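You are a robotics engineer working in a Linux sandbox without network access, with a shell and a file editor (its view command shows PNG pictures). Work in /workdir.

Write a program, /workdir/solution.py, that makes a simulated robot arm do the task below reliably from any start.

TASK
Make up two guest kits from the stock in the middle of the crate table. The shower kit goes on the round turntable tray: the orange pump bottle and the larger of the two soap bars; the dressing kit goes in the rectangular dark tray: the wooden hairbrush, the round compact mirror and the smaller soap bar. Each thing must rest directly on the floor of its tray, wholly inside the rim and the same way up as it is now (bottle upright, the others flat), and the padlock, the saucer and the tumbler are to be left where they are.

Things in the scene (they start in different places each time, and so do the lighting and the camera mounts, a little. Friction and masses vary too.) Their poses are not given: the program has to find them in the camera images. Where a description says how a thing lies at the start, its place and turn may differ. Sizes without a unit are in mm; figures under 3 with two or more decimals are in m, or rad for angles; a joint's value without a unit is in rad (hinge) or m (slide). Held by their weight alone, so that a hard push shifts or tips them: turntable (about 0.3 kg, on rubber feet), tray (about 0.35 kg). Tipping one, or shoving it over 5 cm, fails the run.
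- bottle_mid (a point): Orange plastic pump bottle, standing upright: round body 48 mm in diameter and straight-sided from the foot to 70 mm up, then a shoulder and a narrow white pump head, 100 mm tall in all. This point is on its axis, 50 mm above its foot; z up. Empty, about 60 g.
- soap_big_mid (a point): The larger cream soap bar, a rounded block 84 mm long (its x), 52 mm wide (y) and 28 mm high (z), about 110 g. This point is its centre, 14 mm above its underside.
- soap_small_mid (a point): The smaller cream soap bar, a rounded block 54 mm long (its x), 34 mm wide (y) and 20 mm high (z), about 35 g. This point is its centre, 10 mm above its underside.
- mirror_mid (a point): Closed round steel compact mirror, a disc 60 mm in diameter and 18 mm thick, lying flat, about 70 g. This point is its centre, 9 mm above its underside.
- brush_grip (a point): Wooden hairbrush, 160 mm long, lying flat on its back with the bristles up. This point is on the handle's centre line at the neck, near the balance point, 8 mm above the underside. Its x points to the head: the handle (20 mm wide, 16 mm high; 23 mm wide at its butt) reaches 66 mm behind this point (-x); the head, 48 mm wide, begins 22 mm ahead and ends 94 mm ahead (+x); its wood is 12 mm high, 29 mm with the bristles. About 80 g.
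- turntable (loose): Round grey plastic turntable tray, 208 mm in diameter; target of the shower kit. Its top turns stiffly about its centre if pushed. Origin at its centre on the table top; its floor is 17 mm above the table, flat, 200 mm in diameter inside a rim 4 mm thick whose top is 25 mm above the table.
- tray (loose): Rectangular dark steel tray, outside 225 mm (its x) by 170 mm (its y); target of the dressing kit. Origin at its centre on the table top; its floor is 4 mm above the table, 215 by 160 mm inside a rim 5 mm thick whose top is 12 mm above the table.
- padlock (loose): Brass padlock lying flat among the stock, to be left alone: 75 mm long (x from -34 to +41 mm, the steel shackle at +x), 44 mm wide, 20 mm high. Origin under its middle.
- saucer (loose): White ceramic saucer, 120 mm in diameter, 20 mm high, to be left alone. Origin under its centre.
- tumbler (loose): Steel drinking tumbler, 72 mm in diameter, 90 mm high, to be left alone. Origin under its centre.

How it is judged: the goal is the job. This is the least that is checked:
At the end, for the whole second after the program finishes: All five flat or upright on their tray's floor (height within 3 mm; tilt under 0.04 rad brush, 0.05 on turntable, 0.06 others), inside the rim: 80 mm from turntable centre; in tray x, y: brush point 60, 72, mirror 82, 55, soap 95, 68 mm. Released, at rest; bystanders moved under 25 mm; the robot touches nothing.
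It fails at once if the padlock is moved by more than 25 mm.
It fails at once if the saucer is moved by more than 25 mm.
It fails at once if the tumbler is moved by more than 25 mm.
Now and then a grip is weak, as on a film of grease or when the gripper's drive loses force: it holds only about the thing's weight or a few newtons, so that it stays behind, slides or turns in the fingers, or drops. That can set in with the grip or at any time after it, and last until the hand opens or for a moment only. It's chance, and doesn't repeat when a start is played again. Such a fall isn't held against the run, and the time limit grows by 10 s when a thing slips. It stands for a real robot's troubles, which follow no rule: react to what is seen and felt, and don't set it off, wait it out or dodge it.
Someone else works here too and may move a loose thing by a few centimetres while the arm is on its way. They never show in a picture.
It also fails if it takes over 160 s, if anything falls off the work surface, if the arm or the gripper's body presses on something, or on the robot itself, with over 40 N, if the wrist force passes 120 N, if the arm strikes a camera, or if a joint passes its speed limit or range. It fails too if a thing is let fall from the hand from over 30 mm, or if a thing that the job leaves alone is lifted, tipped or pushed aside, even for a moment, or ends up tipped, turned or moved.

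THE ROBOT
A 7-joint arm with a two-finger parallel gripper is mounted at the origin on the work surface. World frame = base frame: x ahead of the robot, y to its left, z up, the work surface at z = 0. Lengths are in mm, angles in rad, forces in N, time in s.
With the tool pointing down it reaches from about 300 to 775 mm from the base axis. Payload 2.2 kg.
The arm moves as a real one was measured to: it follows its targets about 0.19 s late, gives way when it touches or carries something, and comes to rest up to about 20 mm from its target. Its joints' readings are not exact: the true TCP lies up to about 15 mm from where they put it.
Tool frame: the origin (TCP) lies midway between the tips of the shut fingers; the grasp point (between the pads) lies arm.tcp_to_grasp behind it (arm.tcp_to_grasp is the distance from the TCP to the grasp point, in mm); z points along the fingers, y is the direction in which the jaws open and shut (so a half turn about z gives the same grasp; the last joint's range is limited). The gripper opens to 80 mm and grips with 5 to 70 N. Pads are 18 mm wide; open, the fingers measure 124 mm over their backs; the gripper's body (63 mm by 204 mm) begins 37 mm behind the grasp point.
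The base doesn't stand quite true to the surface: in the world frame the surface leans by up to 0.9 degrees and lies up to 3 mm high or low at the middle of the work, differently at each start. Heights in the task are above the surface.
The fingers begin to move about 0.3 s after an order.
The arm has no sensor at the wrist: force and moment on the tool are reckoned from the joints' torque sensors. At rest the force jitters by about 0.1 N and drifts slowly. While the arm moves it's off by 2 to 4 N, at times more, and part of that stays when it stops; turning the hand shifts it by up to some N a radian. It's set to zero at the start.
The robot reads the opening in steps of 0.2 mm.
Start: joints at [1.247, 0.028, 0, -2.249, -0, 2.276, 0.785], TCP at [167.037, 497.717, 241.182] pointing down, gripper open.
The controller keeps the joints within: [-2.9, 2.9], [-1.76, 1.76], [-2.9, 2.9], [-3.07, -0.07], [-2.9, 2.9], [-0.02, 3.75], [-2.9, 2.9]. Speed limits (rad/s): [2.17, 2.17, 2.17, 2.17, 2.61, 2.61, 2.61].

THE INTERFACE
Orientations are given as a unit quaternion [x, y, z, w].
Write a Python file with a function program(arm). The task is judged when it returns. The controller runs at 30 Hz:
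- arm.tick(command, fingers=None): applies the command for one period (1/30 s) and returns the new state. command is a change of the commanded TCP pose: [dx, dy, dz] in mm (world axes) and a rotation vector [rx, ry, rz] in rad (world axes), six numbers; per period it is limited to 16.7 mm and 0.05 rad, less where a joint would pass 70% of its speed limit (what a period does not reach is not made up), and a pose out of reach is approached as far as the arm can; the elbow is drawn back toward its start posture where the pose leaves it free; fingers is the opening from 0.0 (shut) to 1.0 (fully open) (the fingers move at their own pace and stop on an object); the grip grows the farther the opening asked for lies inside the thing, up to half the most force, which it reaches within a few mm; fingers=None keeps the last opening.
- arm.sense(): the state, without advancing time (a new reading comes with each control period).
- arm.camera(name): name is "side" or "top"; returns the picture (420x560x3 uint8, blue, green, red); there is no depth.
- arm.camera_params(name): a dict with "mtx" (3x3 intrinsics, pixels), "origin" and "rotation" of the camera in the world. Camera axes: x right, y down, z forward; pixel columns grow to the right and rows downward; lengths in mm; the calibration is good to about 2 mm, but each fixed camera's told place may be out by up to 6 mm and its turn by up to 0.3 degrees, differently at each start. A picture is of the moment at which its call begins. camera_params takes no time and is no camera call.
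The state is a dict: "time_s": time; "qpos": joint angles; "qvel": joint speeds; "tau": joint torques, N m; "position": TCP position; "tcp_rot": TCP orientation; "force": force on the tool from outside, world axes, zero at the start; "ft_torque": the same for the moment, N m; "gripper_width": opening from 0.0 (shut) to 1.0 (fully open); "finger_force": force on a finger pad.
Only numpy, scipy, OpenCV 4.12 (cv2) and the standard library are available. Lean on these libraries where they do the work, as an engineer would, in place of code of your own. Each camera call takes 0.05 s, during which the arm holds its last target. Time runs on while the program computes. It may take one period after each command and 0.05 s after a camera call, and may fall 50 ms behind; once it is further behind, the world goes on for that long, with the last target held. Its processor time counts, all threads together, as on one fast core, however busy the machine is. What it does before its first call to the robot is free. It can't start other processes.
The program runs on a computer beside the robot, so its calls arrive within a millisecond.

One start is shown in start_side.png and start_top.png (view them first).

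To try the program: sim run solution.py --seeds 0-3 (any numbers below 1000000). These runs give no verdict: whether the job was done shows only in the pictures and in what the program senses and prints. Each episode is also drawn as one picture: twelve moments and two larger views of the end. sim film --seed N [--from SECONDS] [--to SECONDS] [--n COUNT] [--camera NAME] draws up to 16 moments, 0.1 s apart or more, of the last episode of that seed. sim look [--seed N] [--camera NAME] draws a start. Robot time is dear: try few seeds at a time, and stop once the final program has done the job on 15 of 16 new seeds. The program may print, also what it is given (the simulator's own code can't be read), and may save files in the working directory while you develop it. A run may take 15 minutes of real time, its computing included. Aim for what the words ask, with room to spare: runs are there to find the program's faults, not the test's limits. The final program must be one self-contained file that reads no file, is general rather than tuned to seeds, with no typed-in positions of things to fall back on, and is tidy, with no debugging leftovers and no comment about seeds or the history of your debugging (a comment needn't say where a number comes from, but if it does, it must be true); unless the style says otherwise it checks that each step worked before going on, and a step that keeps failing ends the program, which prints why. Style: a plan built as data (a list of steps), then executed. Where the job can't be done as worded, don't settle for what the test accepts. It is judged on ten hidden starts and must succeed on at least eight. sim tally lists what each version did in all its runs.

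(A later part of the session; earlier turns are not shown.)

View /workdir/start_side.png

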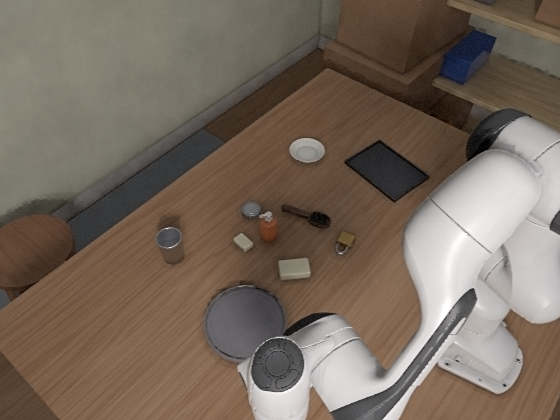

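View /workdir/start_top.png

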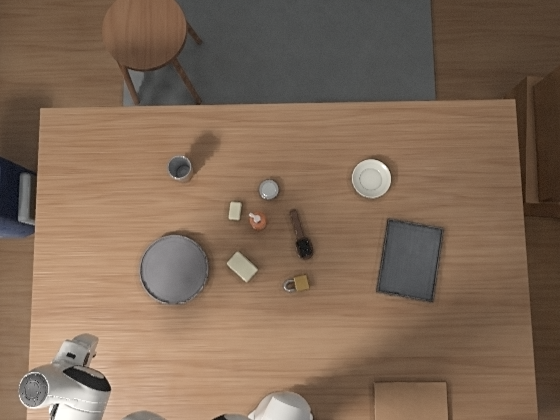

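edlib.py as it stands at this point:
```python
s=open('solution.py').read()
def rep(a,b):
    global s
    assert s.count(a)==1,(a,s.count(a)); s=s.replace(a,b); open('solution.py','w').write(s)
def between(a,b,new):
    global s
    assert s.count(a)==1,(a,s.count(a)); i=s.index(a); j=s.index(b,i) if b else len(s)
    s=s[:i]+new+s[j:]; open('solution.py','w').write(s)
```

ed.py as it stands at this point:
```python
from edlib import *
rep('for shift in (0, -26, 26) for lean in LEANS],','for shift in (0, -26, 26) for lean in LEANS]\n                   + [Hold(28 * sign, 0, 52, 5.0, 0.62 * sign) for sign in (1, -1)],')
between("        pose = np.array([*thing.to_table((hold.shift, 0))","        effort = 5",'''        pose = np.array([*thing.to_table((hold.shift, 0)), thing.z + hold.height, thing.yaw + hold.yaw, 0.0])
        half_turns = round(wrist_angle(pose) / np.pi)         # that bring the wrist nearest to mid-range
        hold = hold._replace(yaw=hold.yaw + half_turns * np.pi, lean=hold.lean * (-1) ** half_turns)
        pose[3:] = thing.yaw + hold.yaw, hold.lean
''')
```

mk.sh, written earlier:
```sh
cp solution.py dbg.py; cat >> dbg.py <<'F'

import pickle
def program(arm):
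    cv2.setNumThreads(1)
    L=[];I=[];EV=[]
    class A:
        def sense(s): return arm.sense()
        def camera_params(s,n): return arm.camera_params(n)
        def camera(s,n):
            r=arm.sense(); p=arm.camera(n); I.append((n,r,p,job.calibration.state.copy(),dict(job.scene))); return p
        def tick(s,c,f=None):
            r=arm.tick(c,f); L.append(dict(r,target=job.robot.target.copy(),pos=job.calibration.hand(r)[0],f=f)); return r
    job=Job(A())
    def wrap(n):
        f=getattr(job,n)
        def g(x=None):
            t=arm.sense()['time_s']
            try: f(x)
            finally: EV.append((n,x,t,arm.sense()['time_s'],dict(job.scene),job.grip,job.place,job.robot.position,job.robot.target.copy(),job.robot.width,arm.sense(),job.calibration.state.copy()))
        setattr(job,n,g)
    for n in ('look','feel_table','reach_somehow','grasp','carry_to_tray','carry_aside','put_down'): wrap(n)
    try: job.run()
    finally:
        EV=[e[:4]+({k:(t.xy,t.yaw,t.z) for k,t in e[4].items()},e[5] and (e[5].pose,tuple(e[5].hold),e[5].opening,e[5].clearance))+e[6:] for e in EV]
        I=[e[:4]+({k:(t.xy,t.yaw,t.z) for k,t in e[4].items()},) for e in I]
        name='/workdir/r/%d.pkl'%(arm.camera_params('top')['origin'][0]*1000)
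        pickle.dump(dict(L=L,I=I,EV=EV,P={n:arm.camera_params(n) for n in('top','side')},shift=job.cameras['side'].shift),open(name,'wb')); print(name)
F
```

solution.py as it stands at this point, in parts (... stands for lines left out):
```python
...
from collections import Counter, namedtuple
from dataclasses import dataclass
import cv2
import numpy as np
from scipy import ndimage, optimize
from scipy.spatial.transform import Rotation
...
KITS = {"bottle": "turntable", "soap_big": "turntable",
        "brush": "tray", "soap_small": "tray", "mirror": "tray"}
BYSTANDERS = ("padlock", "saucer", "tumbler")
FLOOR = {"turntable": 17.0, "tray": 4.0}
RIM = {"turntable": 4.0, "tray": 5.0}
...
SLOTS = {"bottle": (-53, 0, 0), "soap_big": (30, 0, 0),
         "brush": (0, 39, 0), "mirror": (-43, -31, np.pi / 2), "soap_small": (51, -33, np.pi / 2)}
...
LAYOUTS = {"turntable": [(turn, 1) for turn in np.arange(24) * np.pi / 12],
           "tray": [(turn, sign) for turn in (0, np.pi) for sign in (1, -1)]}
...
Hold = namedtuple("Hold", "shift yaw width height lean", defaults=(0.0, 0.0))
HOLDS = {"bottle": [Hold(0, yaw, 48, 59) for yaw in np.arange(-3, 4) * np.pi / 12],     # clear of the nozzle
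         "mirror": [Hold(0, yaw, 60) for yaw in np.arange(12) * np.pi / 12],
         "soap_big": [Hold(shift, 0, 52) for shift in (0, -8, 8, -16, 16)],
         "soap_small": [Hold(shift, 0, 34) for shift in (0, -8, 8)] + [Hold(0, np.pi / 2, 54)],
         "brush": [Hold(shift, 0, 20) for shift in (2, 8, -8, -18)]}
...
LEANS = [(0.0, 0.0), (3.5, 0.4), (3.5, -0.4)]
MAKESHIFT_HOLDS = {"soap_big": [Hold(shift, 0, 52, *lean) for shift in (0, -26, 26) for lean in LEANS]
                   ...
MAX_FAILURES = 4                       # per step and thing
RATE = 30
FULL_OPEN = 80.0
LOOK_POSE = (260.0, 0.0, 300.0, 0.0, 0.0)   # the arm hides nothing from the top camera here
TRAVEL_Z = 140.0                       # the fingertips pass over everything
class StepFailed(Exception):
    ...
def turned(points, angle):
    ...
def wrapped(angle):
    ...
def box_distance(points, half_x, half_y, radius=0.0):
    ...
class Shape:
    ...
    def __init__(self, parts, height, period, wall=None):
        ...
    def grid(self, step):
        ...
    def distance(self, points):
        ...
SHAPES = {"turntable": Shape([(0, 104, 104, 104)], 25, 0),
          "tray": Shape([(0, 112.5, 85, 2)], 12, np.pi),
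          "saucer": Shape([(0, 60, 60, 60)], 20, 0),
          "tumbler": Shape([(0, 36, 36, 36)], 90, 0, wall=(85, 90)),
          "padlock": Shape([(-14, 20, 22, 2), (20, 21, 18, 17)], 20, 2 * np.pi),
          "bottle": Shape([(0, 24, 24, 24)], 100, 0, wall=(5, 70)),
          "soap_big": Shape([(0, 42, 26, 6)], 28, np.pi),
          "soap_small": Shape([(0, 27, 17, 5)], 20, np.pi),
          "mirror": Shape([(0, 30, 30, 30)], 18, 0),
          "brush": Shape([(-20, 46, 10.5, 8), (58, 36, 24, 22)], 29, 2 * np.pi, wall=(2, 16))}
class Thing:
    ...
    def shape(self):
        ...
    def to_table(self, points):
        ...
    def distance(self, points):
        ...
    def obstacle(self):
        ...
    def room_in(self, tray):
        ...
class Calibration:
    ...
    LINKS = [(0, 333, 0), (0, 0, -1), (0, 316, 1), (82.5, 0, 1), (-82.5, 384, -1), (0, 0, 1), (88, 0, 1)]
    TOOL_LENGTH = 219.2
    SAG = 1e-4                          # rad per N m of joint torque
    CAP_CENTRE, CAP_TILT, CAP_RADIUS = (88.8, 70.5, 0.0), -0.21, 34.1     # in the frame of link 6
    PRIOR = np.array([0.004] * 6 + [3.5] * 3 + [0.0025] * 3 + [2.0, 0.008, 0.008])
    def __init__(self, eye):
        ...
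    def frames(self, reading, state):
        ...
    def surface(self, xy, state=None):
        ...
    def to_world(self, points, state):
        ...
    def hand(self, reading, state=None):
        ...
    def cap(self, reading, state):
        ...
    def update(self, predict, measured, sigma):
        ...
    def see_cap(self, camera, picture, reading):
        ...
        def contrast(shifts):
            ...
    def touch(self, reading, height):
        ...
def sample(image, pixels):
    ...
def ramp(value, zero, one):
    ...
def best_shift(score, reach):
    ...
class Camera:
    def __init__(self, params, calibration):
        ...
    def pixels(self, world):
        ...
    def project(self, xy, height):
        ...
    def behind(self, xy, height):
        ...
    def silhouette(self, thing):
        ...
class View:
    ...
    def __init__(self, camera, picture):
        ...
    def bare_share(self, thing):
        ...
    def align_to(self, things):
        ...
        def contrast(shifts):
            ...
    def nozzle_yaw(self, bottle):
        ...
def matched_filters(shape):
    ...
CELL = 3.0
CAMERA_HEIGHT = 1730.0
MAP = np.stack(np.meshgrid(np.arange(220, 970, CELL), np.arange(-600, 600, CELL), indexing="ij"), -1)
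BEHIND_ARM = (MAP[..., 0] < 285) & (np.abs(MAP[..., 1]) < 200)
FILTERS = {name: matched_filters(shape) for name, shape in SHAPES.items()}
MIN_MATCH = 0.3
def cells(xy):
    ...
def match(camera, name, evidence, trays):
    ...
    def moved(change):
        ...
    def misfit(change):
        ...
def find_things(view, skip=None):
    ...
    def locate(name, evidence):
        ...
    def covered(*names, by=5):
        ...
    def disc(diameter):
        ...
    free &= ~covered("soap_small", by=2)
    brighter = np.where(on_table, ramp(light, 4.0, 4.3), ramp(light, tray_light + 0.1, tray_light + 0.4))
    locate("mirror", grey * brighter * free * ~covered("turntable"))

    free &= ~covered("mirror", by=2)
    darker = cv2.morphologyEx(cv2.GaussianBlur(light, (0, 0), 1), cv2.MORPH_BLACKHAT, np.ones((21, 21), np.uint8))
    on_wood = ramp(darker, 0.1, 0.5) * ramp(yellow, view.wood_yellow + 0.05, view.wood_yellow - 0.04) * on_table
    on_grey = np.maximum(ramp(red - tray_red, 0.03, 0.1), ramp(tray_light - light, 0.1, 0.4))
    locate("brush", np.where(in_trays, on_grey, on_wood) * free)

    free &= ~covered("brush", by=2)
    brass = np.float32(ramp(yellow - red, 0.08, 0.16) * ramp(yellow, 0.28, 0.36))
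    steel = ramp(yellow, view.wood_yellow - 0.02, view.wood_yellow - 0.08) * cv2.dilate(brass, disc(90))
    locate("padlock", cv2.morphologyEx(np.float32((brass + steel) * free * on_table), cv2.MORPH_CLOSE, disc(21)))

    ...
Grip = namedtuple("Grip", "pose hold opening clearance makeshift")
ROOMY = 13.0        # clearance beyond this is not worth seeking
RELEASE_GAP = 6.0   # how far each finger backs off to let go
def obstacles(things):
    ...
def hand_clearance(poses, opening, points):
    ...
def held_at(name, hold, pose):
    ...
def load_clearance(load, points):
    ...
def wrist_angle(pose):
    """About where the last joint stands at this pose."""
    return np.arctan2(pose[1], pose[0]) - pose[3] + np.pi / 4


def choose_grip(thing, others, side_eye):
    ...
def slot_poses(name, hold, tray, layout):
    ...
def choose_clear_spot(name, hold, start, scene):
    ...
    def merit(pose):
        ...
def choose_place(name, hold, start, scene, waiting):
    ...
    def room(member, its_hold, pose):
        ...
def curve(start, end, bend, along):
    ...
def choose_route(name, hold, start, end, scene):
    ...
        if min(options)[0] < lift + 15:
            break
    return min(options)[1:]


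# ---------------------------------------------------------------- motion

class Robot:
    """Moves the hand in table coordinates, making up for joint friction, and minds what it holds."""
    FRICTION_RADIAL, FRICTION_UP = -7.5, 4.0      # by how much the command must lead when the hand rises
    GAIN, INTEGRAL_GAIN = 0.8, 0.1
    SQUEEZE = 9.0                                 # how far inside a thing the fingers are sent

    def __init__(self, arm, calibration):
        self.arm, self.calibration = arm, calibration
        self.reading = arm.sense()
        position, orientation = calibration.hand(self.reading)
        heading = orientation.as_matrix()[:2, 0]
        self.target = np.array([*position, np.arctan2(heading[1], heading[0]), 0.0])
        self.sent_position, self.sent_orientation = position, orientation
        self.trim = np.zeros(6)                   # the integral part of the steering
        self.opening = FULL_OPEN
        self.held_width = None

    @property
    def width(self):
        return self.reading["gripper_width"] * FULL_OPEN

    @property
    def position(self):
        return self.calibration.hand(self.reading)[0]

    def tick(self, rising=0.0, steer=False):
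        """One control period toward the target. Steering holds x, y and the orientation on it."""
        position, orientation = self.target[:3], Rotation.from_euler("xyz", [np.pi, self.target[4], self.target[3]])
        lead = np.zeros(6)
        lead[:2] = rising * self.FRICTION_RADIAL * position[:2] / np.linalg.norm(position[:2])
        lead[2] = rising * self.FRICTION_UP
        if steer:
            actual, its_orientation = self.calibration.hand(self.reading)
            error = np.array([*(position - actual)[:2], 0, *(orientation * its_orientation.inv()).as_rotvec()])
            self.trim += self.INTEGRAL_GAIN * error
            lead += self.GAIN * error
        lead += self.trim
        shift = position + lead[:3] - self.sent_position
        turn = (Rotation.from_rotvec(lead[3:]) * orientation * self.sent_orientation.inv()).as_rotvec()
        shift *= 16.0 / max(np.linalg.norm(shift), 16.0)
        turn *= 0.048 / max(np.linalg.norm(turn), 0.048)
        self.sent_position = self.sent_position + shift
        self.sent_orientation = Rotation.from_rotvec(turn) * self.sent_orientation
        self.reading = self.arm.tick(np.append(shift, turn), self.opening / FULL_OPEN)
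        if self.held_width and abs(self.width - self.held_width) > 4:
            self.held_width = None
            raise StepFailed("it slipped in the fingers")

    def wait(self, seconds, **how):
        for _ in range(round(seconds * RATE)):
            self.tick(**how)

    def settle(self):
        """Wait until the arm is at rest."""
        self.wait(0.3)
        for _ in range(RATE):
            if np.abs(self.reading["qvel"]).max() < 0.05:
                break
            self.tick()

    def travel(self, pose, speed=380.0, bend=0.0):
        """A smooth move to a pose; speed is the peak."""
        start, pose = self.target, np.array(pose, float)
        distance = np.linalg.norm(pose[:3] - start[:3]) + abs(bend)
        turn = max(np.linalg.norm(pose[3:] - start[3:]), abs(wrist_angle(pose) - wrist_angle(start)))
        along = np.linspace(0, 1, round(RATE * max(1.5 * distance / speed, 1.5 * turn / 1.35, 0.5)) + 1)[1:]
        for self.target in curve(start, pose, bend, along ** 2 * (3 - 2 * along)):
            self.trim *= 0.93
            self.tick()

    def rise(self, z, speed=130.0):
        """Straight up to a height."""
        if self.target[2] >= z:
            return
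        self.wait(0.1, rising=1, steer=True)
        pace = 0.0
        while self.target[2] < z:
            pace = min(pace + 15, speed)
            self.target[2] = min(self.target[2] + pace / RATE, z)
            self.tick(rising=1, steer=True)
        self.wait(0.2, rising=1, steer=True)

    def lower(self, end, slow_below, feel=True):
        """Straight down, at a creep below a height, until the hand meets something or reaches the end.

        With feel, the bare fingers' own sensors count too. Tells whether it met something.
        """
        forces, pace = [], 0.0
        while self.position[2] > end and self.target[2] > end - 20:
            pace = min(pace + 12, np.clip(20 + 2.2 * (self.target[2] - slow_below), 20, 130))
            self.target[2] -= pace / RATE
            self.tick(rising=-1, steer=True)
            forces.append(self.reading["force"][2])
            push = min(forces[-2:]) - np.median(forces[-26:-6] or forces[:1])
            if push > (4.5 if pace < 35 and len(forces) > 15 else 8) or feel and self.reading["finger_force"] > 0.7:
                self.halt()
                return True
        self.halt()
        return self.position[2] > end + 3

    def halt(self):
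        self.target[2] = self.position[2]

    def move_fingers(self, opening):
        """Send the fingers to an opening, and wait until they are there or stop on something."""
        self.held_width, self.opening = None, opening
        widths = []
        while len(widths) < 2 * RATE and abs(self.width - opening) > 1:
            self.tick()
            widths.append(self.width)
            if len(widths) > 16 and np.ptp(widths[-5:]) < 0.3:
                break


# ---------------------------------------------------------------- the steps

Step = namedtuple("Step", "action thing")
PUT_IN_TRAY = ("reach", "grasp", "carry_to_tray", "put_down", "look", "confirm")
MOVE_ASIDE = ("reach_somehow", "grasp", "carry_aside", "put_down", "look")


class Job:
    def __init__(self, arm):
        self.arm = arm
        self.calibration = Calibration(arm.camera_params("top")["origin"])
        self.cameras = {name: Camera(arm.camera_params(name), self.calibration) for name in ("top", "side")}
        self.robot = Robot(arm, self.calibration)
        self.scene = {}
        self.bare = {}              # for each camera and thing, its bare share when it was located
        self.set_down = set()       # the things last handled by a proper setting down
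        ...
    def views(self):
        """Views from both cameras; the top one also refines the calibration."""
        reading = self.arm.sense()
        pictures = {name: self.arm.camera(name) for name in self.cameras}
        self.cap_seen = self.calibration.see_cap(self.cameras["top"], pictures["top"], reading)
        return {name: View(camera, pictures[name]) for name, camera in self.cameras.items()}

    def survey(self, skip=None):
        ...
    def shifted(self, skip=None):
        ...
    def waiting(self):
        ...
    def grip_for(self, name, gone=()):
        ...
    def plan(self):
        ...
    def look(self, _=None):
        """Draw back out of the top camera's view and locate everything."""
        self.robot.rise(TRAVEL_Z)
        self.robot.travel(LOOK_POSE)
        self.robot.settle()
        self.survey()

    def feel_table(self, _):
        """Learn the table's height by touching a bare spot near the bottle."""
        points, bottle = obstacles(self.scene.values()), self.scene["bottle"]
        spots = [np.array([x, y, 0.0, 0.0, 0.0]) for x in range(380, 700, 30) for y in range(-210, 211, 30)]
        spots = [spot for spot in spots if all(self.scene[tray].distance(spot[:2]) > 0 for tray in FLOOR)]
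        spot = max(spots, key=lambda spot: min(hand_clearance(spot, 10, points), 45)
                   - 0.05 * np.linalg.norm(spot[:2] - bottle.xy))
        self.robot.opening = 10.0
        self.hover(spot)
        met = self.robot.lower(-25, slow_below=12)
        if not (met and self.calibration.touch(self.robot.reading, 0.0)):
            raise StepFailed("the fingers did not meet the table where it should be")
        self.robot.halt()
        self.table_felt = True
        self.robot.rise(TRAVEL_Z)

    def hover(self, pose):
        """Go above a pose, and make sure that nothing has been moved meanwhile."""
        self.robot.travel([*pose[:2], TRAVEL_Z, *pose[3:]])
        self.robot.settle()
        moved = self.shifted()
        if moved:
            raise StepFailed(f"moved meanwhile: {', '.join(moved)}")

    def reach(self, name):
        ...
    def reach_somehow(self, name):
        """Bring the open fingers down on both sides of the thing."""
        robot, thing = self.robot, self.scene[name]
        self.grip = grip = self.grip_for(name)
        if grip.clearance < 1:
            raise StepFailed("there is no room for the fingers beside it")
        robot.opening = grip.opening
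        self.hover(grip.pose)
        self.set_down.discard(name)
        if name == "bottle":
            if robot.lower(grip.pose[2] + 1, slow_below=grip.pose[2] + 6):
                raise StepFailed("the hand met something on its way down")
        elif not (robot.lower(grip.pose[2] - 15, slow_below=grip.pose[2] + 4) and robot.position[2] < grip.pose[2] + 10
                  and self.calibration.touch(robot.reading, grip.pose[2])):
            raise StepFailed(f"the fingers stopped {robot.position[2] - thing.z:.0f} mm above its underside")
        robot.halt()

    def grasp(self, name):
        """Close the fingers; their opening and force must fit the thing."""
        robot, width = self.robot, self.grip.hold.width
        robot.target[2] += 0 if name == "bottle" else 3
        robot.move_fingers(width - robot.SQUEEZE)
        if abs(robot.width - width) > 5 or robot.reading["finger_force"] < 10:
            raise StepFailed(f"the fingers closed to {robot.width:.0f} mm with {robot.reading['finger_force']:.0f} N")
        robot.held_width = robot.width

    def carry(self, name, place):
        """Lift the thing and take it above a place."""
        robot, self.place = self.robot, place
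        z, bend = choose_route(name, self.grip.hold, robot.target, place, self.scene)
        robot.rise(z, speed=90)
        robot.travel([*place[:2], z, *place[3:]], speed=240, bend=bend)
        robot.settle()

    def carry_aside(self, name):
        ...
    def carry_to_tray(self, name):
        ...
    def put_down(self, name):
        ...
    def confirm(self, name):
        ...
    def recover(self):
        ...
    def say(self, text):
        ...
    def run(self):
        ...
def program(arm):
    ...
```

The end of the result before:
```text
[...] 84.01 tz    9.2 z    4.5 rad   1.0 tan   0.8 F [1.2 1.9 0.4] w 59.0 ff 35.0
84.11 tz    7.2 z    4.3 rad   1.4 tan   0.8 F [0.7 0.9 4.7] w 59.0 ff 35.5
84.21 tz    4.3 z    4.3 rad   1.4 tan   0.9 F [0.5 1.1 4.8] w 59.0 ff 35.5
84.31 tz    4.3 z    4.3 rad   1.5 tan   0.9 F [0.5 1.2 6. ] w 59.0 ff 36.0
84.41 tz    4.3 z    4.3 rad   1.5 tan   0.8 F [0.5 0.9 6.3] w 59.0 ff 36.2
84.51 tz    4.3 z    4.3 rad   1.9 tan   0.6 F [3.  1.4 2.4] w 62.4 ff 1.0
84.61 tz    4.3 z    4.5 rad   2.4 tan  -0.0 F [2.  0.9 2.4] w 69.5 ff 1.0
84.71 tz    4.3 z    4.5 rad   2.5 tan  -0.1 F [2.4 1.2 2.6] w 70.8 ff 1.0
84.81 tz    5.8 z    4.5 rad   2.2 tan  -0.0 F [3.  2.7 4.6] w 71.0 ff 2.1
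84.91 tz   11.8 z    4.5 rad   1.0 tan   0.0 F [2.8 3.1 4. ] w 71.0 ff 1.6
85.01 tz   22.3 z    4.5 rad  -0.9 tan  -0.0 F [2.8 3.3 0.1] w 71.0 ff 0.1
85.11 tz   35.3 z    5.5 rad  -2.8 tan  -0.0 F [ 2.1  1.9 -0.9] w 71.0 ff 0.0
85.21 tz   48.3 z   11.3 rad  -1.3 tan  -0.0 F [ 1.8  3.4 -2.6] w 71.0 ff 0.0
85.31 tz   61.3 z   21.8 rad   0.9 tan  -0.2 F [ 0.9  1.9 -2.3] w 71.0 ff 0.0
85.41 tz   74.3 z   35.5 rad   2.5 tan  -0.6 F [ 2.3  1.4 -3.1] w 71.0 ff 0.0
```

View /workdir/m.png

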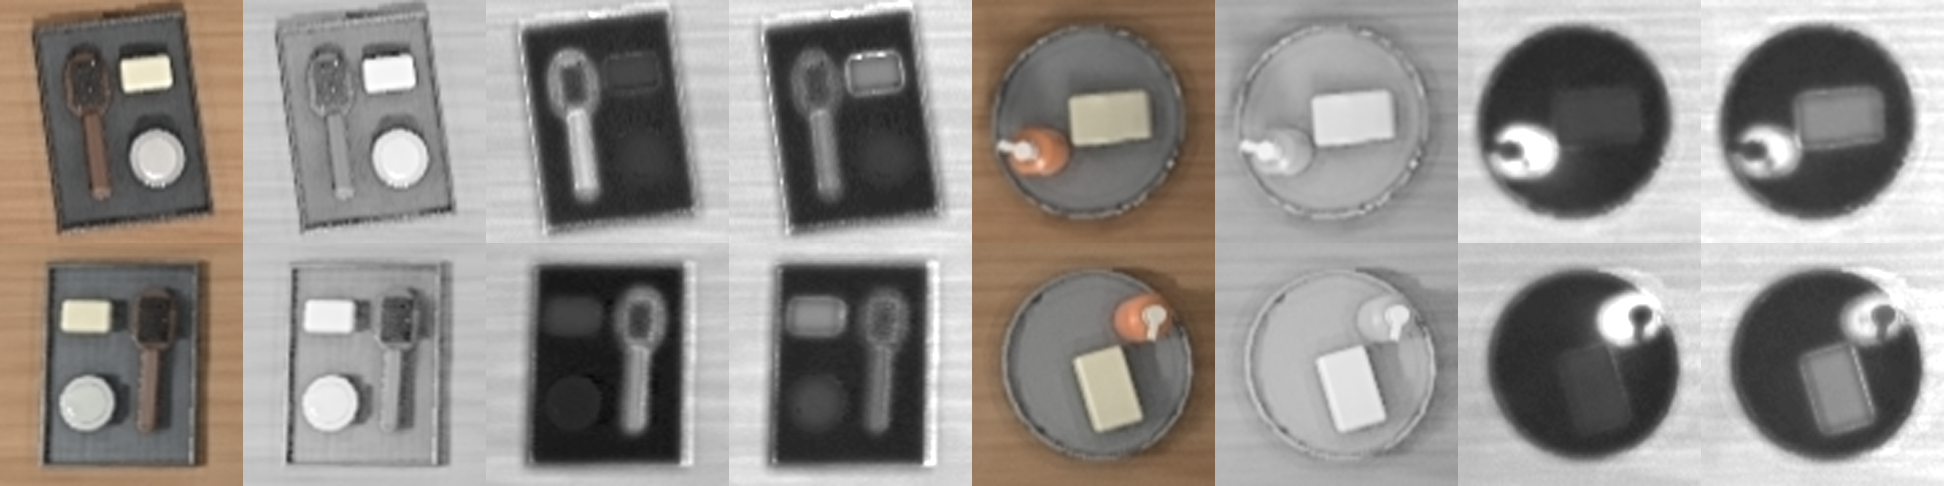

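```bash
cd /workdir; cat > js.py <<'E'
import sys,numpy as np,an,itertools
lim=np.array([2.17]*4+[2.61]*3)
for k in sys.argv[1:]:
    D=an.load(k); L=D['L']; print(k, 'q range',np.min([s['qpos'] for s in L],0),np.max([s['qpos'] for s in L],0))
    for hi,g in itertools.groupby(L,lambda s:np.abs(s['qvel']/lim).max()>.52):
        if hi:
            g=list(g); s=max(g,key=lambda s:np.abs(s['qvel']/lim).max()); print('%.1f n%d'%(s['time_s'],len(g)),s['pos'],(100*s['qvel']/lim).astype(int))
    print('hover err',*['%.0f:%s'%(r['time_s'],s['pos']-s['target'][:3]) for n,r,*_ in D['I'] if n=='top' for s in [min(L,key=lambda s:abs(s['time_s']-r['time_s']))]])
E
python3 js.py 360970 364693
```

```text
360970 q range [-0.7 -1.  -0.5 -2.9 -0.3  1.9 -1.4] [ 1.2  0.8  0.4 -1.7  0.3  3.1  1.6]
3.8 n12 [343.2  52.9 200. ] [20 66 -8 14 15 36  0]
10.2 n10 [424.3  64.7 138.7] [  0   8   0  11   2  -2 -53]
24.3 n7 [366.3 102.  224.6] [ 17  53  -3  27   6  19 -45]
34.4 n11 [346.2 168.2 222.5] [-27 -55  -2 -27  -4 -25  30]
36.8 n19 [416.3 -55.4 223.1] [-5 67  0 40  9 14 20]
47.3 n14 [ 345.  -106.3  224.8] [ 18 -64  11 -21  10 -36  20]
49.6 n20 [447.1  -0.9 228.6] [  0  68   0  44 -15  10 -10]
64.9 n22 [452.  -37.9 232.4] [ -4  68   0  46 -30   9  45]
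78.2 n6 [ 332.9 -140.9  222.4] [ 26 -53   2 -20   1 -28 -28]
hover err 2:[ 2.   4.9 -0.8] 5:[-0.2  3.5  2.4] 12:[-5.5  2.6 -5.7] 18:[ -4.   -1.5 -10.3] 23:[ 6.1  6.1 -2. ] 25:[-8.   0.3 -7.7] 30:[ -5.8  -1.2 -10.2] 35:[ 5.4  5.2 -0.9] 37:[-8.5  1.5 -9.7] 43:[ 0.3  3.5 -9.8] 48:[ 4.3 -0.8  1.2] 51:[ -4.1   3.3 -10.6] 57:[ -4.2   6.7 -11.4] 63:[ 5.1 -2.4 -0.6] 67:[ -3.6   1.1 -12.3] 74:[ -1.9   3.4 -10.2] 79:[ 5.2 -0.2 -1.2]
364693 q range [-0.8 -1.1 -0.6 -3.  -0.3  1.9 -1.6] [ 1.2  0.9  0.5 -1.5  0.3  3.   1.5]
3.8 n13 [328.8 115.5 206.9] [18 66  4 20 19 32  1]
20.8 n13 [ 339.4 -149.4  229.2] [ 22 -56   7 -28   7 -24  -4]
23.3 n18 [384.7 132.4 203.4] [  0  67   7  35 -30  17  26]
38.6 n13 [ 310.9 -162.7  218.7] [ 19 -57  17 -23  13 -29  27]
41.0 n16 [360.6 -49.6 240. ] [  0  60 -14  31 -13  21 -40]
54.0 n14 [325.6 147.6 224.6] [-19 -60 -11 -22 -10 -32 -18]
56.3 n22 [417.6  22.9 242.6] [  2  66  -1  44  21  13 -17]
71.1 n14 [340.6 168.4 231.6] [-24 -57  -1 -29  -3 -25  27]
74.3 n16 [360.1   0.7 185.5] [ 10  28  -9  11  10  12 -54]
87.2 n11 [307.5 192.1 220. ] [-27 -55  -3 -23  -4 -28  28]
hover err 2:[ 1.9  5.  -1. ] 4:[-9.  10.8 -4.4] 10:[-10.   13.3 -12.2] 17:[-11.1  18.   -9. ] 22:[-4.9 11.5 -2.2] 25:[-16.3  13.3 -11.1] 34:[-12.5  24.2  -8.5] 40:[-6.7 12.9 -1.5] 42:[-17.8  26.6  -9.4] 50:[-13.9  17.5 -13.6] 55:[-6.7 20.7 -1. ] 58:[-15.6  20.9 -12.1] 66:[-20.9  19.8 -13. ] 72:[-10.3  23.4  -2.9] 76:[-25.5  24.3  -1.4] 83:[-22.4  17.5  -6.9] 88:[-10.2  23.1  -3.4] 90:[-16.7  26.2  -9.9] 92:[-18.1  26.3  -8.5]
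```

```bash
cd /workdir; cat > ed.py <<'E'
from edlib import *
rep('''    on_grey = np.maximum(ramp(red - tray_red, 0.03, 0.1), ramp(tray_light - light, 0.1, 0.4))
''','''    on_grey = cv2.morphologyEx(np.float32(ramp(red - tray_red, 0.04, 0.12) * in_trays * free), cv2.MORPH_CLOSE, disc(27))
''')
rep('''    return np.arctan2(pose[1], pose[0]) - pose[3] + np.pi / 4
''','''    return np.arctan2(pose[..., 1], pose[..., 0]) - pose[..., 3] + np.pi / 4


def shoulder_angle(pose):
    """About where the second joint stands at this pose, but for a constant."""
    out, up, upper_arm, forearm = np.hypot(pose[..., 0], pose[..., 1]) - 88, pose[..., 2] - 114, 327, 393
    span = np.hypot(out, up)
    return np.arctan2(out, up) - np.arccos(np.clip((upper_arm ** 2 + span ** 2 - forearm ** 2) / (2 * upper_arm * span), -1, 1))
''')
between("class Robot:","# ---------------------------------------------------------------- the steps",'''class Robot:
    """Moves the hand in table coordinates, making up for joint friction, and minds what it holds."""
    FRICTION_RADIAL, FRICTION_UP = -7.5, 4.0      # by how much the command must lead when the hand rises
    GAIN, INTEGRAL_GAIN = 0.2, 0.06
    LAG = 0.22                                    # s
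    CREEP = 16.0                                  # mm/s, when a touch is expected
    SQUEEZE = 9.0                                 # how far inside a thing the fingers are sent

    def __init__(self, arm, calibration):
        self.arm, self.calibration = arm, calibration
        self.reading = arm.sense()
        self.sent_position = np.array(self.reading["position"])
        self.sent_orientation = Rotation.from_quat(self.reading["tcp_rot"])
        heading = self.sent_orientation.as_matrix()[:2, 0]
        self.target = np.array([*self.position, np.arctan2(heading[1], heading[0]), 0.0])
        self.rising = 0                           # 1 or -1 in and after a vertical move
        self.trim = np.zeros(6)                   # the integral part of the steering
        self.opening = FULL_OPEN
        self.held_width = None

    @property
    def width(self):
        return self.reading["gripper_width"] * FULL_OPEN

    @property
    def position(self):
        return self.calibration.hand(self.reading)[0]

    def tick(self, steer=False):
        """One control period toward the target. Steering holds x, y and the orientation on it."""
        position, orientation = self.calibration.hand(self.reading)
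        wanted = Rotation.from_euler("xyz", [np.pi, self.target[4], self.target[3]])
        error = np.append(self.target[:3] - position, (wanted * orientation.inv()).as_rotvec())
        lead = error + self.trim
        lead[:2] += self.rising * self.FRICTION_RADIAL * self.target[:2] / np.linalg.norm(self.target[:2])
        lead[2] += self.rising * self.FRICTION_UP
        if steer:
            error[2] = 0
            self.trim += self.INTEGRAL_GAIN * error
            lead += self.GAIN * error
        shift = self.reading["position"] + lead[:3] - self.sent_position
        turn = (Rotation.from_rotvec(lead[3:]) * Rotation.from_quat(self.reading["tcp_rot"])
                * self.sent_orientation.inv()).as_rotvec()
        shift *= 16.0 / max(np.linalg.norm(shift), 16.0)
        turn *= 0.048 / max(np.linalg.norm(turn), 0.048)
        self.sent_position = self.sent_position + shift
        self.sent_orientation = Rotation.from_rotvec(turn) * self.sent_orientation
        self.reading = self.arm.tick(np.append(shift, turn), self.opening / FULL_OPEN)
        if self.held_width and abs(self.width - self.held_width) > 4:
            self.held_width = None
            raise StepFailed("it slipped in the fingers")

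    def wait(self, seconds, steer=False):
        for _ in range(round(seconds * RATE)):
            self.tick(steer)

    def travel(self, pose, speed=420.0, bend=0.0):
        """A smooth move to rest at a pose. Speed is the peak; it is less where a joint would turn too fast."""
        path = curve(self.target, np.array(pose, float), bend, np.linspace(0, 1, 41))
        turns = np.column_stack([path[:, 3:], wrist_angle(path), shoulder_angle(path), np.arctan2(path[:, 1], path[:, 0])])
        pace = np.maximum(np.linalg.norm(np.diff(path[:, :3], axis=0), axis=1) / speed,
                          np.abs(np.diff(turns, axis=0) / (1.35, 0.6, 1.4, 1.25, 1.1)).max(1))
        clock = np.append(0, np.cumsum(pace))
        ease = np.hanning(round(0.7 * RATE))
        moments = np.convolve(np.append(np.arange(0, clock[-1], 1 / RATE), np.full(len(ease), clock[-1])),
                              ease / ease.sum())[:-len(ease)]
        self.rising = 0
        for moment in moments:
            self.target = np.array([np.interp(moment, clock, column) for column in path.T])
            self.trim *= 0.93
            self.tick()
        self.target = path[-1]
        self.wait(0.3)
        for _ in range(RATE):
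            if np.abs(self.reading["qvel"]).max() < 0.05:
                break
            self.tick()
        miss = self.target[:3] - self.position                    # beyond friction, it is motion that was lost
        self.sent_position -= miss - np.clip(miss, -7, 7)

    def rise(self, z, speed=140.0):
        """Straight up to a height."""
        if self.target[2] >= z:
            return
        self.rising, pace = 1, 0.0
        while self.target[2] < z:
            pace = min(pace + 12, speed)
            self.target[2] = min(self.target[2] + pace / RATE, z)
            self.tick(steer=True)
        self.wait(0.1, steer=True)

    def lower(self, end, slow_below, feel=True):
        """Straight down, at a creep below a height, until the hand meets something or reaches the end.

        With feel, the bare fingers' own sensors count too. Tells whether it met something.
        """
        self.rising, forces, pace = -1, [], 0.0
        while self.position[2] > end + self.CREEP * self.LAG:
            pace = min(pace + 10, np.clip(self.CREEP + 2 * (self.target[2] - slow_below), self.CREEP, 110))
            self.target[2] -= pace / RATE
            self.tick(steer=True)
            forces.append(self.reading["force"][2])
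            push = min(forces[-2:]) - np.median(forces[-30:-8] or forces[:1])
            if (push > (4 if pace < 35 and len(forces) > 18 else 8) or self.target[2] < self.position[2] - 40
                    or feel and self.reading["finger_force"] > 0.7):
                self.rising = 1                                   # ease off until the hand no longer presses
                self.target[2] = min(self.target[2] + pace * self.LAG + 2, self.position[2] + 3)
                self.wait(0.1)
                return True
        self.wait(0.2, steer=True)
        return False

    def move_fingers(self, opening):
        """Send the fingers to an opening, and wait until they are there or stop on something."""
        self.held_width, self.opening = None, opening
        widths = []
        while len(widths) < 2 * RATE and abs(self.width - opening) > 1:
            self.tick()
            widths.append(self.width)
            if len(widths) > 16 and np.ptp(widths[-4:]) < 0.3:
                break


''')
import edlib
edlib.s=edlib.s.replace("        self.robot.settle()\n","").replace("            robot.settle()\n","").replace("        robot.settle()\n","").replace("        self.robot.halt()\n","").replace("        robot.halt()\n","")
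rep('''        robot.target[2] += 0 if name == "bottle" else 3
''','')
rep("def grasp(self, name)","def grasp(self, _)")
rep("robot.lower(grip.pose[2] + 1, slow_below=grip.pose[2] + 6)","robot.lower(grip.pose[2], slow_below=grip.pose[2] + 8)")
rep("speed=240, bend=bend","speed=220, bend=bend")
rep("self.cap_seen = self.calibration.see_cap","self.calibration.see_cap")
E
python3 ed.py; sh mk.sh; sim run dbg.py --seeds 1-3 | tee o.txt; K=$(grep -oE 'r/[0-9]+' o.txt | cut -c3-); python3 js.py $K; python3 an.py $K
```

```text
seed 1: ran (92.01 s, 3.48 s of it while the program computed)
  peaks (forces smoothed over 0.04 s; joint_speed as a share of its limit): {'wrist_N': 10.35, 'joint_speed': 0.65}
  printed:
     23.9 s  bottle is in the turntable, 16 mm inside the rim
     39.9 s  soap_big is in the turntable, 24 mm inside the rim
     56.0 s  brush is in the tray, 15 mm inside the rim
     73.6 s  soap_small is in the tray, 19 mm inside the rim
     90.6 s  mirror is in the tray, 21 mm inside the rim
     90.6 s  both kits are made up
    /workdir/r/364693.pkl
seed 2: ran (94.99 s, 3.23 s of it while the program computed)
  peaks (forces smoothed over 0.04 s; joint_speed as a share of its limit): {'wrist_N': 9.05, 'joint_speed': 0.69}; upsets: ['bottle was moved 19 mm at 11.7 s']
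  printed:
     25.8 s  bottle is in the turntable, 23 mm inside the rim
     42.1 s  soap_big is in the turntable, 25 mm inside the rim
     58.7 s  brush is in the tray, 18 mm inside the rim
     75.4 s  soap_small is in the tray, 22 mm inside the rim
     93.6 s  mirror is in the tray, 21 mm inside the rim
     93.6 s  both kits are made up
    /workdir/r/349831.pkl
seed 3: ran (137.86 s, 5.72 s of it while the program computed)
  peaks (forces smoothed over 0.04 s; joint_speed as a share of its limit): {'wrist_N': 13.43, 'joint_speed': 0.67}; upsets: ['bottle was moved 25 mm at 4.4 s']
  printed:
      6.2 s  feel_table : moved meanwhile: bottle
     31.5 s  bottle is in the turntable, 28 mm inside the rim
     49.8 s  soap_big is in the turntable, 12 mm inside the rim
     67.7 s  confirm brush: it is not clear of the tray's rim
     74.6 s  reach brush: the fingers stopped 23 mm above its underside
     84.3 s  reach brush: the fingers stopped 23 mm above its underside
    103.2 s  brush is in the tray, 17 mm inside the rim
    119.7 s  soap_small is in the tray, 27 mm inside the rim
    136.4 s  mirror is in the tray, 24 mm inside the rim
    136.4 s  both kits are made up
    /workdir/r/341467.pkl
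seed 1 drawn, picture: /workdir/pics/film_12_1.png
seed 2 drawn, picture: /workdir/pics/film_12_2.png
seed 3 drawn, picture: /workdir/pics/film_12_3.png
3 run
364693 q range [-0.7 -1.  -0.5 -2.9 -0.3  1.9 -1.5] [ 1.2  0.9  0.4 -1.5  0.2  3.   1.5]
1.1 n9 [223.6 301.7 261.7] [-30 -55  -9 -34  -8 -17  12]
4.4 n12 [325.9  95.8 205.7] [18 60  4 16 17 33  2]
22.2 n21 [ 376.6 -217.8  212. ] [ 17 -59   8 -41   2 -16  -7]
25.1 n16 [390.8 110.7 205.7] [  2  61   8  34 -25  18  23]
38.3 n16 [ 331.6 -191.6  211.3] [ 20 -59  13 -28   7 -27  10]
41.0 n20 [380.3 -74.3 240.4] [  1  61 -13  35  -5  18 -47]
54.4 n15 [357.7 161.9 212.5] [-18 -59 -11 -26 -10 -27 -18]
57.6 n29 [597.1   6.5 184.6] [-9 58  9 64  7 -3 -3]
72.2 n18 [384.8 185.6 218. ] [-22 -57  -3 -36  -3 -19  33]
75.4 n24 [392.4 -24.5 178.5] [  7  30  -5  13  17  11 -64]
89.0 n9 [340.6 210.4 206.6] [-26 -53  -3 -27  -4 -22  30]
hover err 2:[ 2.   3.9 -2.9] 6:[-3.9 -2.1 -2. ] 12:[-1.4 -0.3 -4.9] 19:[-0.5  1.  -5.2] 23:[ 6.6 -4.5 -0.9] 27:[ 1.  -4.  -7.1] 34:[ 0.7  0.2 -4.6] 39:[ 7.1 -4.8 -1.3] 42:[ 1.2  1.  -7.9] 49:[  8.    0.9 -10.6] 55:[8.2 1.  1.7] 59:[ 3.7 -1.  -4.6] 67:[ 12.1   1.4 -10.5] 73:[7.8 0.3 1.1] 77:[-3.5  0.6 -0.9] 84:[ 0.4 -1.8 -1.9] 90:[7.5 0.4 0.8]
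349831 q range [-0.7 -1.1 -0.4 -2.9 -0.3  1.9 -1.5] [ 1.2  0.8  0.4 -1.7  0.3  3.   1.4]
1.1 n9 [223.6 301.8 261.7] [-30 -55  -9 -34  -8 -17  12]
4.7 n24 [409.8  98.4 236.9] [ 9 66  6 40 21 15  0]
11.2 n28 [613.3 112.2 134.7] [-23   0   2   0   0   0 -54]
24.1 n19 [363.2 222.2 214.1] [-24 -58  -4 -37  -4 -19  31]
26.8 n13 [362.4   3.3 214.9] [-2 61  4 23  8 28 22]
40.7 n17 [359.  183.2 210.4] [-24 -61  -4 -31  -3 -26  26]
43.5 n22 [460.7  -1.5 198.8] [  1  50   0  35  22   7 -68]
57.2 n17 [ 387.6 -155.5  211.3] [ 12 -61  10 -32   0 -24  10]
59.8 n17 [386.2  14.9 260.2] [  9  62  -8  35  -6  18 -43]
73.3 n9 [ 446.3 -278.   167.3] [ 10 -45   5 -41  -1  -3  54]
91.5 n5 [ 371.5 -257.6  170.1] [  5 -42  13 -27   0 -12  52]
hover err 2:[ 2.1  3.9 -2.8] 6:[ 0.1  0.3 -6.8] 13:[-0.8  1.  -4.6] 20:[ 2.2 -2.9 -7.9] 25:[ 9.   1.4 -1.5] 28:[-1.2 -2.5 -6.3] 36:[ 1.8 -1.7 -7. ] 42:[ 7.4  1.8 -1.9] 45:[ 0.1  1.4 -7.8] 53:[  3.5  -0.  -11. ] 58:[ 8.3 -3.9  2.1] 61:[ 2.4  0.6 -4.7] 68:[ 9.7 -3.2 -9.5] 75:[ 9.6 -5.2  0.8] 79:[-2.6 -1.5 -2.2] 87:[ 0.2  1.7 -3.5] 93:[ 7.2 -5.1  0.8]
341467 q range [-0.9 -1.1 -0.7 -2.9 -0.4  1.9 -1.7] [ 1.2  0.8  0.6 -1.6  0.4  3.   1.6]
1.0 n9 [221.  316.7 259.1] [-29 -55  -9 -36  -8 -16  13]
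4.5 n20 [ 423.7 -148.7  196.9] [  0  67  -5  40  59  10 -53]
7.9 n18 [ 400.9 -108.6  213.9] [  0 -61  17 -33  -1 -24  15]
10.8 n17 [ 374.3 -119.9  216.7] [ -4  61 -11  34   2  20 -17]
29.1 n12 [ 359.4 -379.   166.7] [ 12 -44   5 -42  -1   0  55]
47.4 n10 [ 361.7 -327.3  159.5] [  8 -36   8 -29  -1  -6  53]
50.8 n4 [342.8  -2.8 247.5] [  8  52 -10  17 -15  25 -39]
90.5 n11 [329.7 151.  195.1] [  0  58  18  24 -19  25  40]
101.9 n13 [329.3 101.1 229.2] [-16 -60 -13 -15 -11 -38 -21]
104.8 n32 [457.4  27.7 207.7] [  1  38   0  27  21   4 -67]
118.3 n14 [351.2 127.8 231. ] [-26 -55   0 -24  -2 -27  32]
120.8 n27 [407.2  -2.3 250.8] [-3 61  2 41  4 14 19]
135.0 n3 [324.5 172.2 204.3] [-24 -52  -5 -20   0 -27  27]
hover err 2:[ 2.   3.9 -2.9] 6:[-4.2  1.8 -5.4] 9:[ 1.7 -3.1  2.4] 12:[-5.4  2.6 -2.6] 19:[-4.6  3.2 -1.2] 25:[-4.5  2.9 -3.3] 31:[ 3.6 -3.2  1.5] 35:[-0.7  0.7 -6.9] 43:[  2.8  -0.4 -11. ] 49:[ 6.1 -1.9  3.5] 53:[-2.9  2.6 -0. ] 60:[ 3.2  3.2 -5.8] 67:[ 7.4 -0.6  2.9] 69:[7.2 0.5 2.6] 73:[-4.6 -0.9  2. ] 79:[ 7.9 -0.   1.5] 83:[-4.3 -0.7  0.6] 89:[8.  0.7 0.2] 92:[-2.7 -0.1 -2.1] 97:[-0.1  0.  -3.3] 103:[4.  6.2 1.3] 107:[-1.   3.8 -5.5] 113:[ 6.2  6.2 -8.2] 119:[7.1 5.3 0.8] 122:[ 2.3  0.3 -5.7] 130:[ 5.4  2.  -5.8] 136:[11.7  5.3 -2.3]
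== 364693 side shift [ 2.1 -3.9]
  0.0  3.2 look           None       
  3.3  6.6 feel_table     None       
 10.0  4.3 reach_somehow  bottle     err [ 0.7 -0.2  0.6] clr 30 open 80
 14.2  0.8 grasp          bottle     err [ 0.7 -0.1 -0.2] w 46.3 F 34.9
 15.0  3.9 carry_to_tray  bottle     
 19.0  1.4 put_down       bottle     err [-0.6  1.8  2.9]
 20.4  3.5 look           bottle     landed (hand x,y) [ 8.7 -3.4] world [ 3.8 -8.5] yaw -29.8
 23.9  5.3 reach_somehow  soap_big   err [ 0.9  0.3 -0.3] clr 14 open 78
 29.2  0.7 grasp          soap_big   err [-2.1  2.7 -0.4] w 51.6 F 34.9
 29.9  4.3 carry_to_tray  soap_big   
 34.2  1.9 put_down       soap_big   err [-1.7  3.9  2.2]
 36.1  3.8 look           soap_big   landed (hand x,y) [ 1.1 -0.8] world [ 0.9 -1. ] yaw -1.4
 39.9  4.4 reach_somehow  brush      err [ 0.8 -0.5 -0.1] clr 30 open 54
 44.2  0.8 grasp          brush      err [-5.3  1.4  0.1] w 19.8 F 34.3
 45.0  4.5 carry_to_tray  brush      
 49.5  2.6 put_down       brush      err [-2.8 -0.2 -0.4]
 52.1  3.8 look           brush      landed (hand x,y) [ 3.5 -6.4] world [ 3.3 -6.5] yaw -3.4
 56.0  5.4 reach_somehow  soap_small err [ 1.  -0.3 -0.7] clr 115 open 68
 61.4  0.8 grasp          soap_small err [ 1.7  3.2 -0.7] w 33.6 F 35.0
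 62.2  5.0 carry_to_tray  soap_small 
 67.2  2.5 put_down       soap_small err [-0.7 -1.7 -0. ]
 69.8  3.9 look           soap_small landed (hand x,y) [2.2 2.4] world [-2.3  2.3] yaw 3.4
 73.6  5.9 reach_somehow  mirror     err [ 1.  -0.1  0.5] clr 26 open 80
 79.6  0.7 grasp          mirror     err [-5.4 -0.2  0.4] w 59.0 F 35.0
 80.2  3.8 carry_to_tray  mirror     
 84.1  2.6 put_down       mirror     err [ 0.9 -2.7  0.3]
 86.6  3.9 look           mirror     landed (hand x,y) [-1.6  3.2] world [-3.3 -1.5] yaw 31.9
[ 0.3  1.5  1.1 -1.5 -0.3 -0.4 -0.1  1.2  0.   1.4  1.1 -0.1  0.4 -1.9 -0.1]
== 349831 side shift [-1.3  0.2]
  0.0  3.4 look           None       
  3.5  6.8 feel_table     None       
 10.2  4.2 reach_somehow  bottle     err [ 1.1 -0.4  0.3] clr 49 open 80
 14.5  0.8 grasp          bottle     err [ 1.1 -0.8 -0.3] w 46.5 F 35.0
 15.3  4.7 carry_to_tray  bottle     
 20.0  2.3 put_down       bottle     err [-5.6 -5.8 -3.4]
 22.2  3.5 look           bottle     landed (hand x,y) [ 4.4 -0.1] world [0.1 4.4] yaw -34.8
 25.8  4.1 reach_somehow  soap_big   err [ 1.   0.  -0.1] clr 35 open 80
 29.9  0.7 grasp          soap_big   err [-2.4  1.8 -0.4] w 51.6 F 35.0
 30.6  5.4 carry_to_tray  soap_big   
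 36.0  2.5 put_down       soap_big   err [-1.3 -1.   1.6]
 38.5  3.6 look           soap_big   landed (hand x,y) [1.9 0.4] world [0.1 1.9] yaw 0.9
 42.1  5.5 reach_somehow  brush      err [ 0.4 -0.2 -0.2] clr 26 open 54
 47.7  0.8 grasp          brush      err [ 0.4 -0.2 -0.5] w 19.6 F 35.1
 48.5  4.2 carry_to_tray  brush      
 52.7  2.3 put_down       brush      err [-7.4  4.1 -1.6]
 55.0  3.7 look           brush      landed (hand x,y) [2.1 0.7] world [2.2 0.3] yaw -0.1
 58.7  4.7 reach_somehow  soap_small err [ 0.9 -0.6 -0. ] clr 26 open 68
 63.4  0.8 grasp          soap_small err [ 1.1 -0.5 -0.3] w 33.6 F 34.9
 64.2  4.2 carry_to_tray  soap_small 
 68.4  2.8 put_down       soap_small err [-3.3  0.7 -2.6]
 71.1  4.3 look           soap_small landed (hand x,y) [ 2.1 -2.3] world [2.6 1.7] yaw -0.9
 75.4  5.5 reach_somehow  mirror     err [ 0.8 -0.   0.4] clr 25 open 80
 81.0  0.7 grasp          mirror     err [-3.6 -1.9  0.4] w 59.0 F 35.0
 81.6  5.4 carry_to_tray  mirror     
 87.0  2.4 put_down       mirror     err [-4.2  3.2  1.4]
 89.4  4.2 look           mirror     landed (hand x,y) [-1.1 -0.7] world [ 0.5 -1.2] yaw 55.0
[ 0.1  1.7  0.5 -0.8 -0.3 -0.8  1.4  0.6  1.2 -0.2 -0.5 -0.1 -0.  -0.3  0.9]
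== 341467 side shift [-1.3 -0.3]
  0.0  3.0 look           None       
  3.2  3.1 feel_table     None       
  6.6  3.0 look           None       
  9.7  6.9 feel_table     None       
 16.6  4.0 reach_somehow  bottle     err [ 0.5 -0.8  0.7] clr 42 open 80
 20.6  0.8 grasp          bottle     err [ 0.4 -1.5 -0.1] w 46.7 F 35.0
 21.4  3.6 carry_to_tray  bottle     
 25.1  2.3 put_down       bottle     err [-3.3  5.  -4.2]
 27.4  4.1 look           bottle     landed (hand x,y) [0.  0.7] world [-0.7  0. ] yaw 5.0
 31.5  6.1 reach_somehow  soap_big   err [1.  0.4 0.1] clr 26 open 80
 37.5  0.7 grasp          soap_big   err [ 0.3  1.3 -0.5] w 51.6 F 34.9
 38.3  4.8 carry_to_tray  soap_big   
 43.1  2.3 put_down       soap_big   err [-9.6  4.9  0.1]
 45.4  4.4 look           soap_big   landed (hand x,y) [ 1.9 -2.7] world [2.7 1.9] yaw -2.2
 49.8  5.5 reach_somehow  brush      err [ 0.8 -0.3 -0.1] clr 26 open 54
 55.2  0.8 grasp          brush      err [-4.8 -0.4  0.7] w 20.6 F 32.8
 56.0  4.0 carry_to_tray  brush      
 60.1  2.6 put_down       brush      err [-6.  -3.3 -2.6]
 62.7  5.0 look           brush      landed (hand x,y) [16.8 -3.9] world [-16.2   6.1] yaw -17.0
 68.1  1.7 look           None       
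 69.9  4.7 reach_somehow  brush      err [ 0.8  0.3 22.8] clr 12 open 46
 75.0  4.6 look           None       
 79.7  4.7 reach_somehow  brush      err [ 0.2  0.6 22.9] clr 13 open 46
 84.7  4.7 look           None       
 89.4  5.4 reach_somehow  brush      err [ 1.   0.6 -0.5] clr 10 open 38
 94.8  0.6 grasp          brush      err [-4.   0.3 -0.6] w 19.6 F 35.0
 95.5  1.8 carry_to_tray  brush      
 97.3  2.3 put_down       brush      err [-4.6 -3.4 -0.5]
 99.6  3.6 look           brush      landed (hand x,y) [3.6 3.2] world [4.  2.8] yaw 0.0
103.2  6.1 reach_somehow  soap_small err [1.  0.  0.1] clr 28 open 68
109.2  0.8 grasp          soap_small err [ 0.5  0.7 -0.3] w 33.6 F 34.9
110.0  3.4 carry_to_tray  soap_small 
113.4  2.4 put_down       soap_small err [-8.3 -3.  -0.3]
115.8  3.9 look           soap_small landed (hand x,y) [-2.6 -4.4] world [ 3.9 -3.2] yaw -1.3
119.7  4.5 reach_somehow  mirror     err [1.3 0.4 0.1] clr 585 open 80
124.2  0.7 grasp          mirror     err [ 1.4  1.3 -0.4] w 59.0 F 35.0
124.9  5.4 carry_to_tray  mirror     
130.3  2.4 put_down       mirror     err [-5.1 -2.5 -0.2]
132.7  3.7 look           mirror     landed (hand x,y) [-1.6 -2.6] world [ 2.3 -2. ] yaw 53.9
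[-0.   1.4  0.7 -1.3 -0.3 -0.5  1.  -0.1  1.3 -1.1  0.8 -0.  -1.5  1.5  0.6]
```

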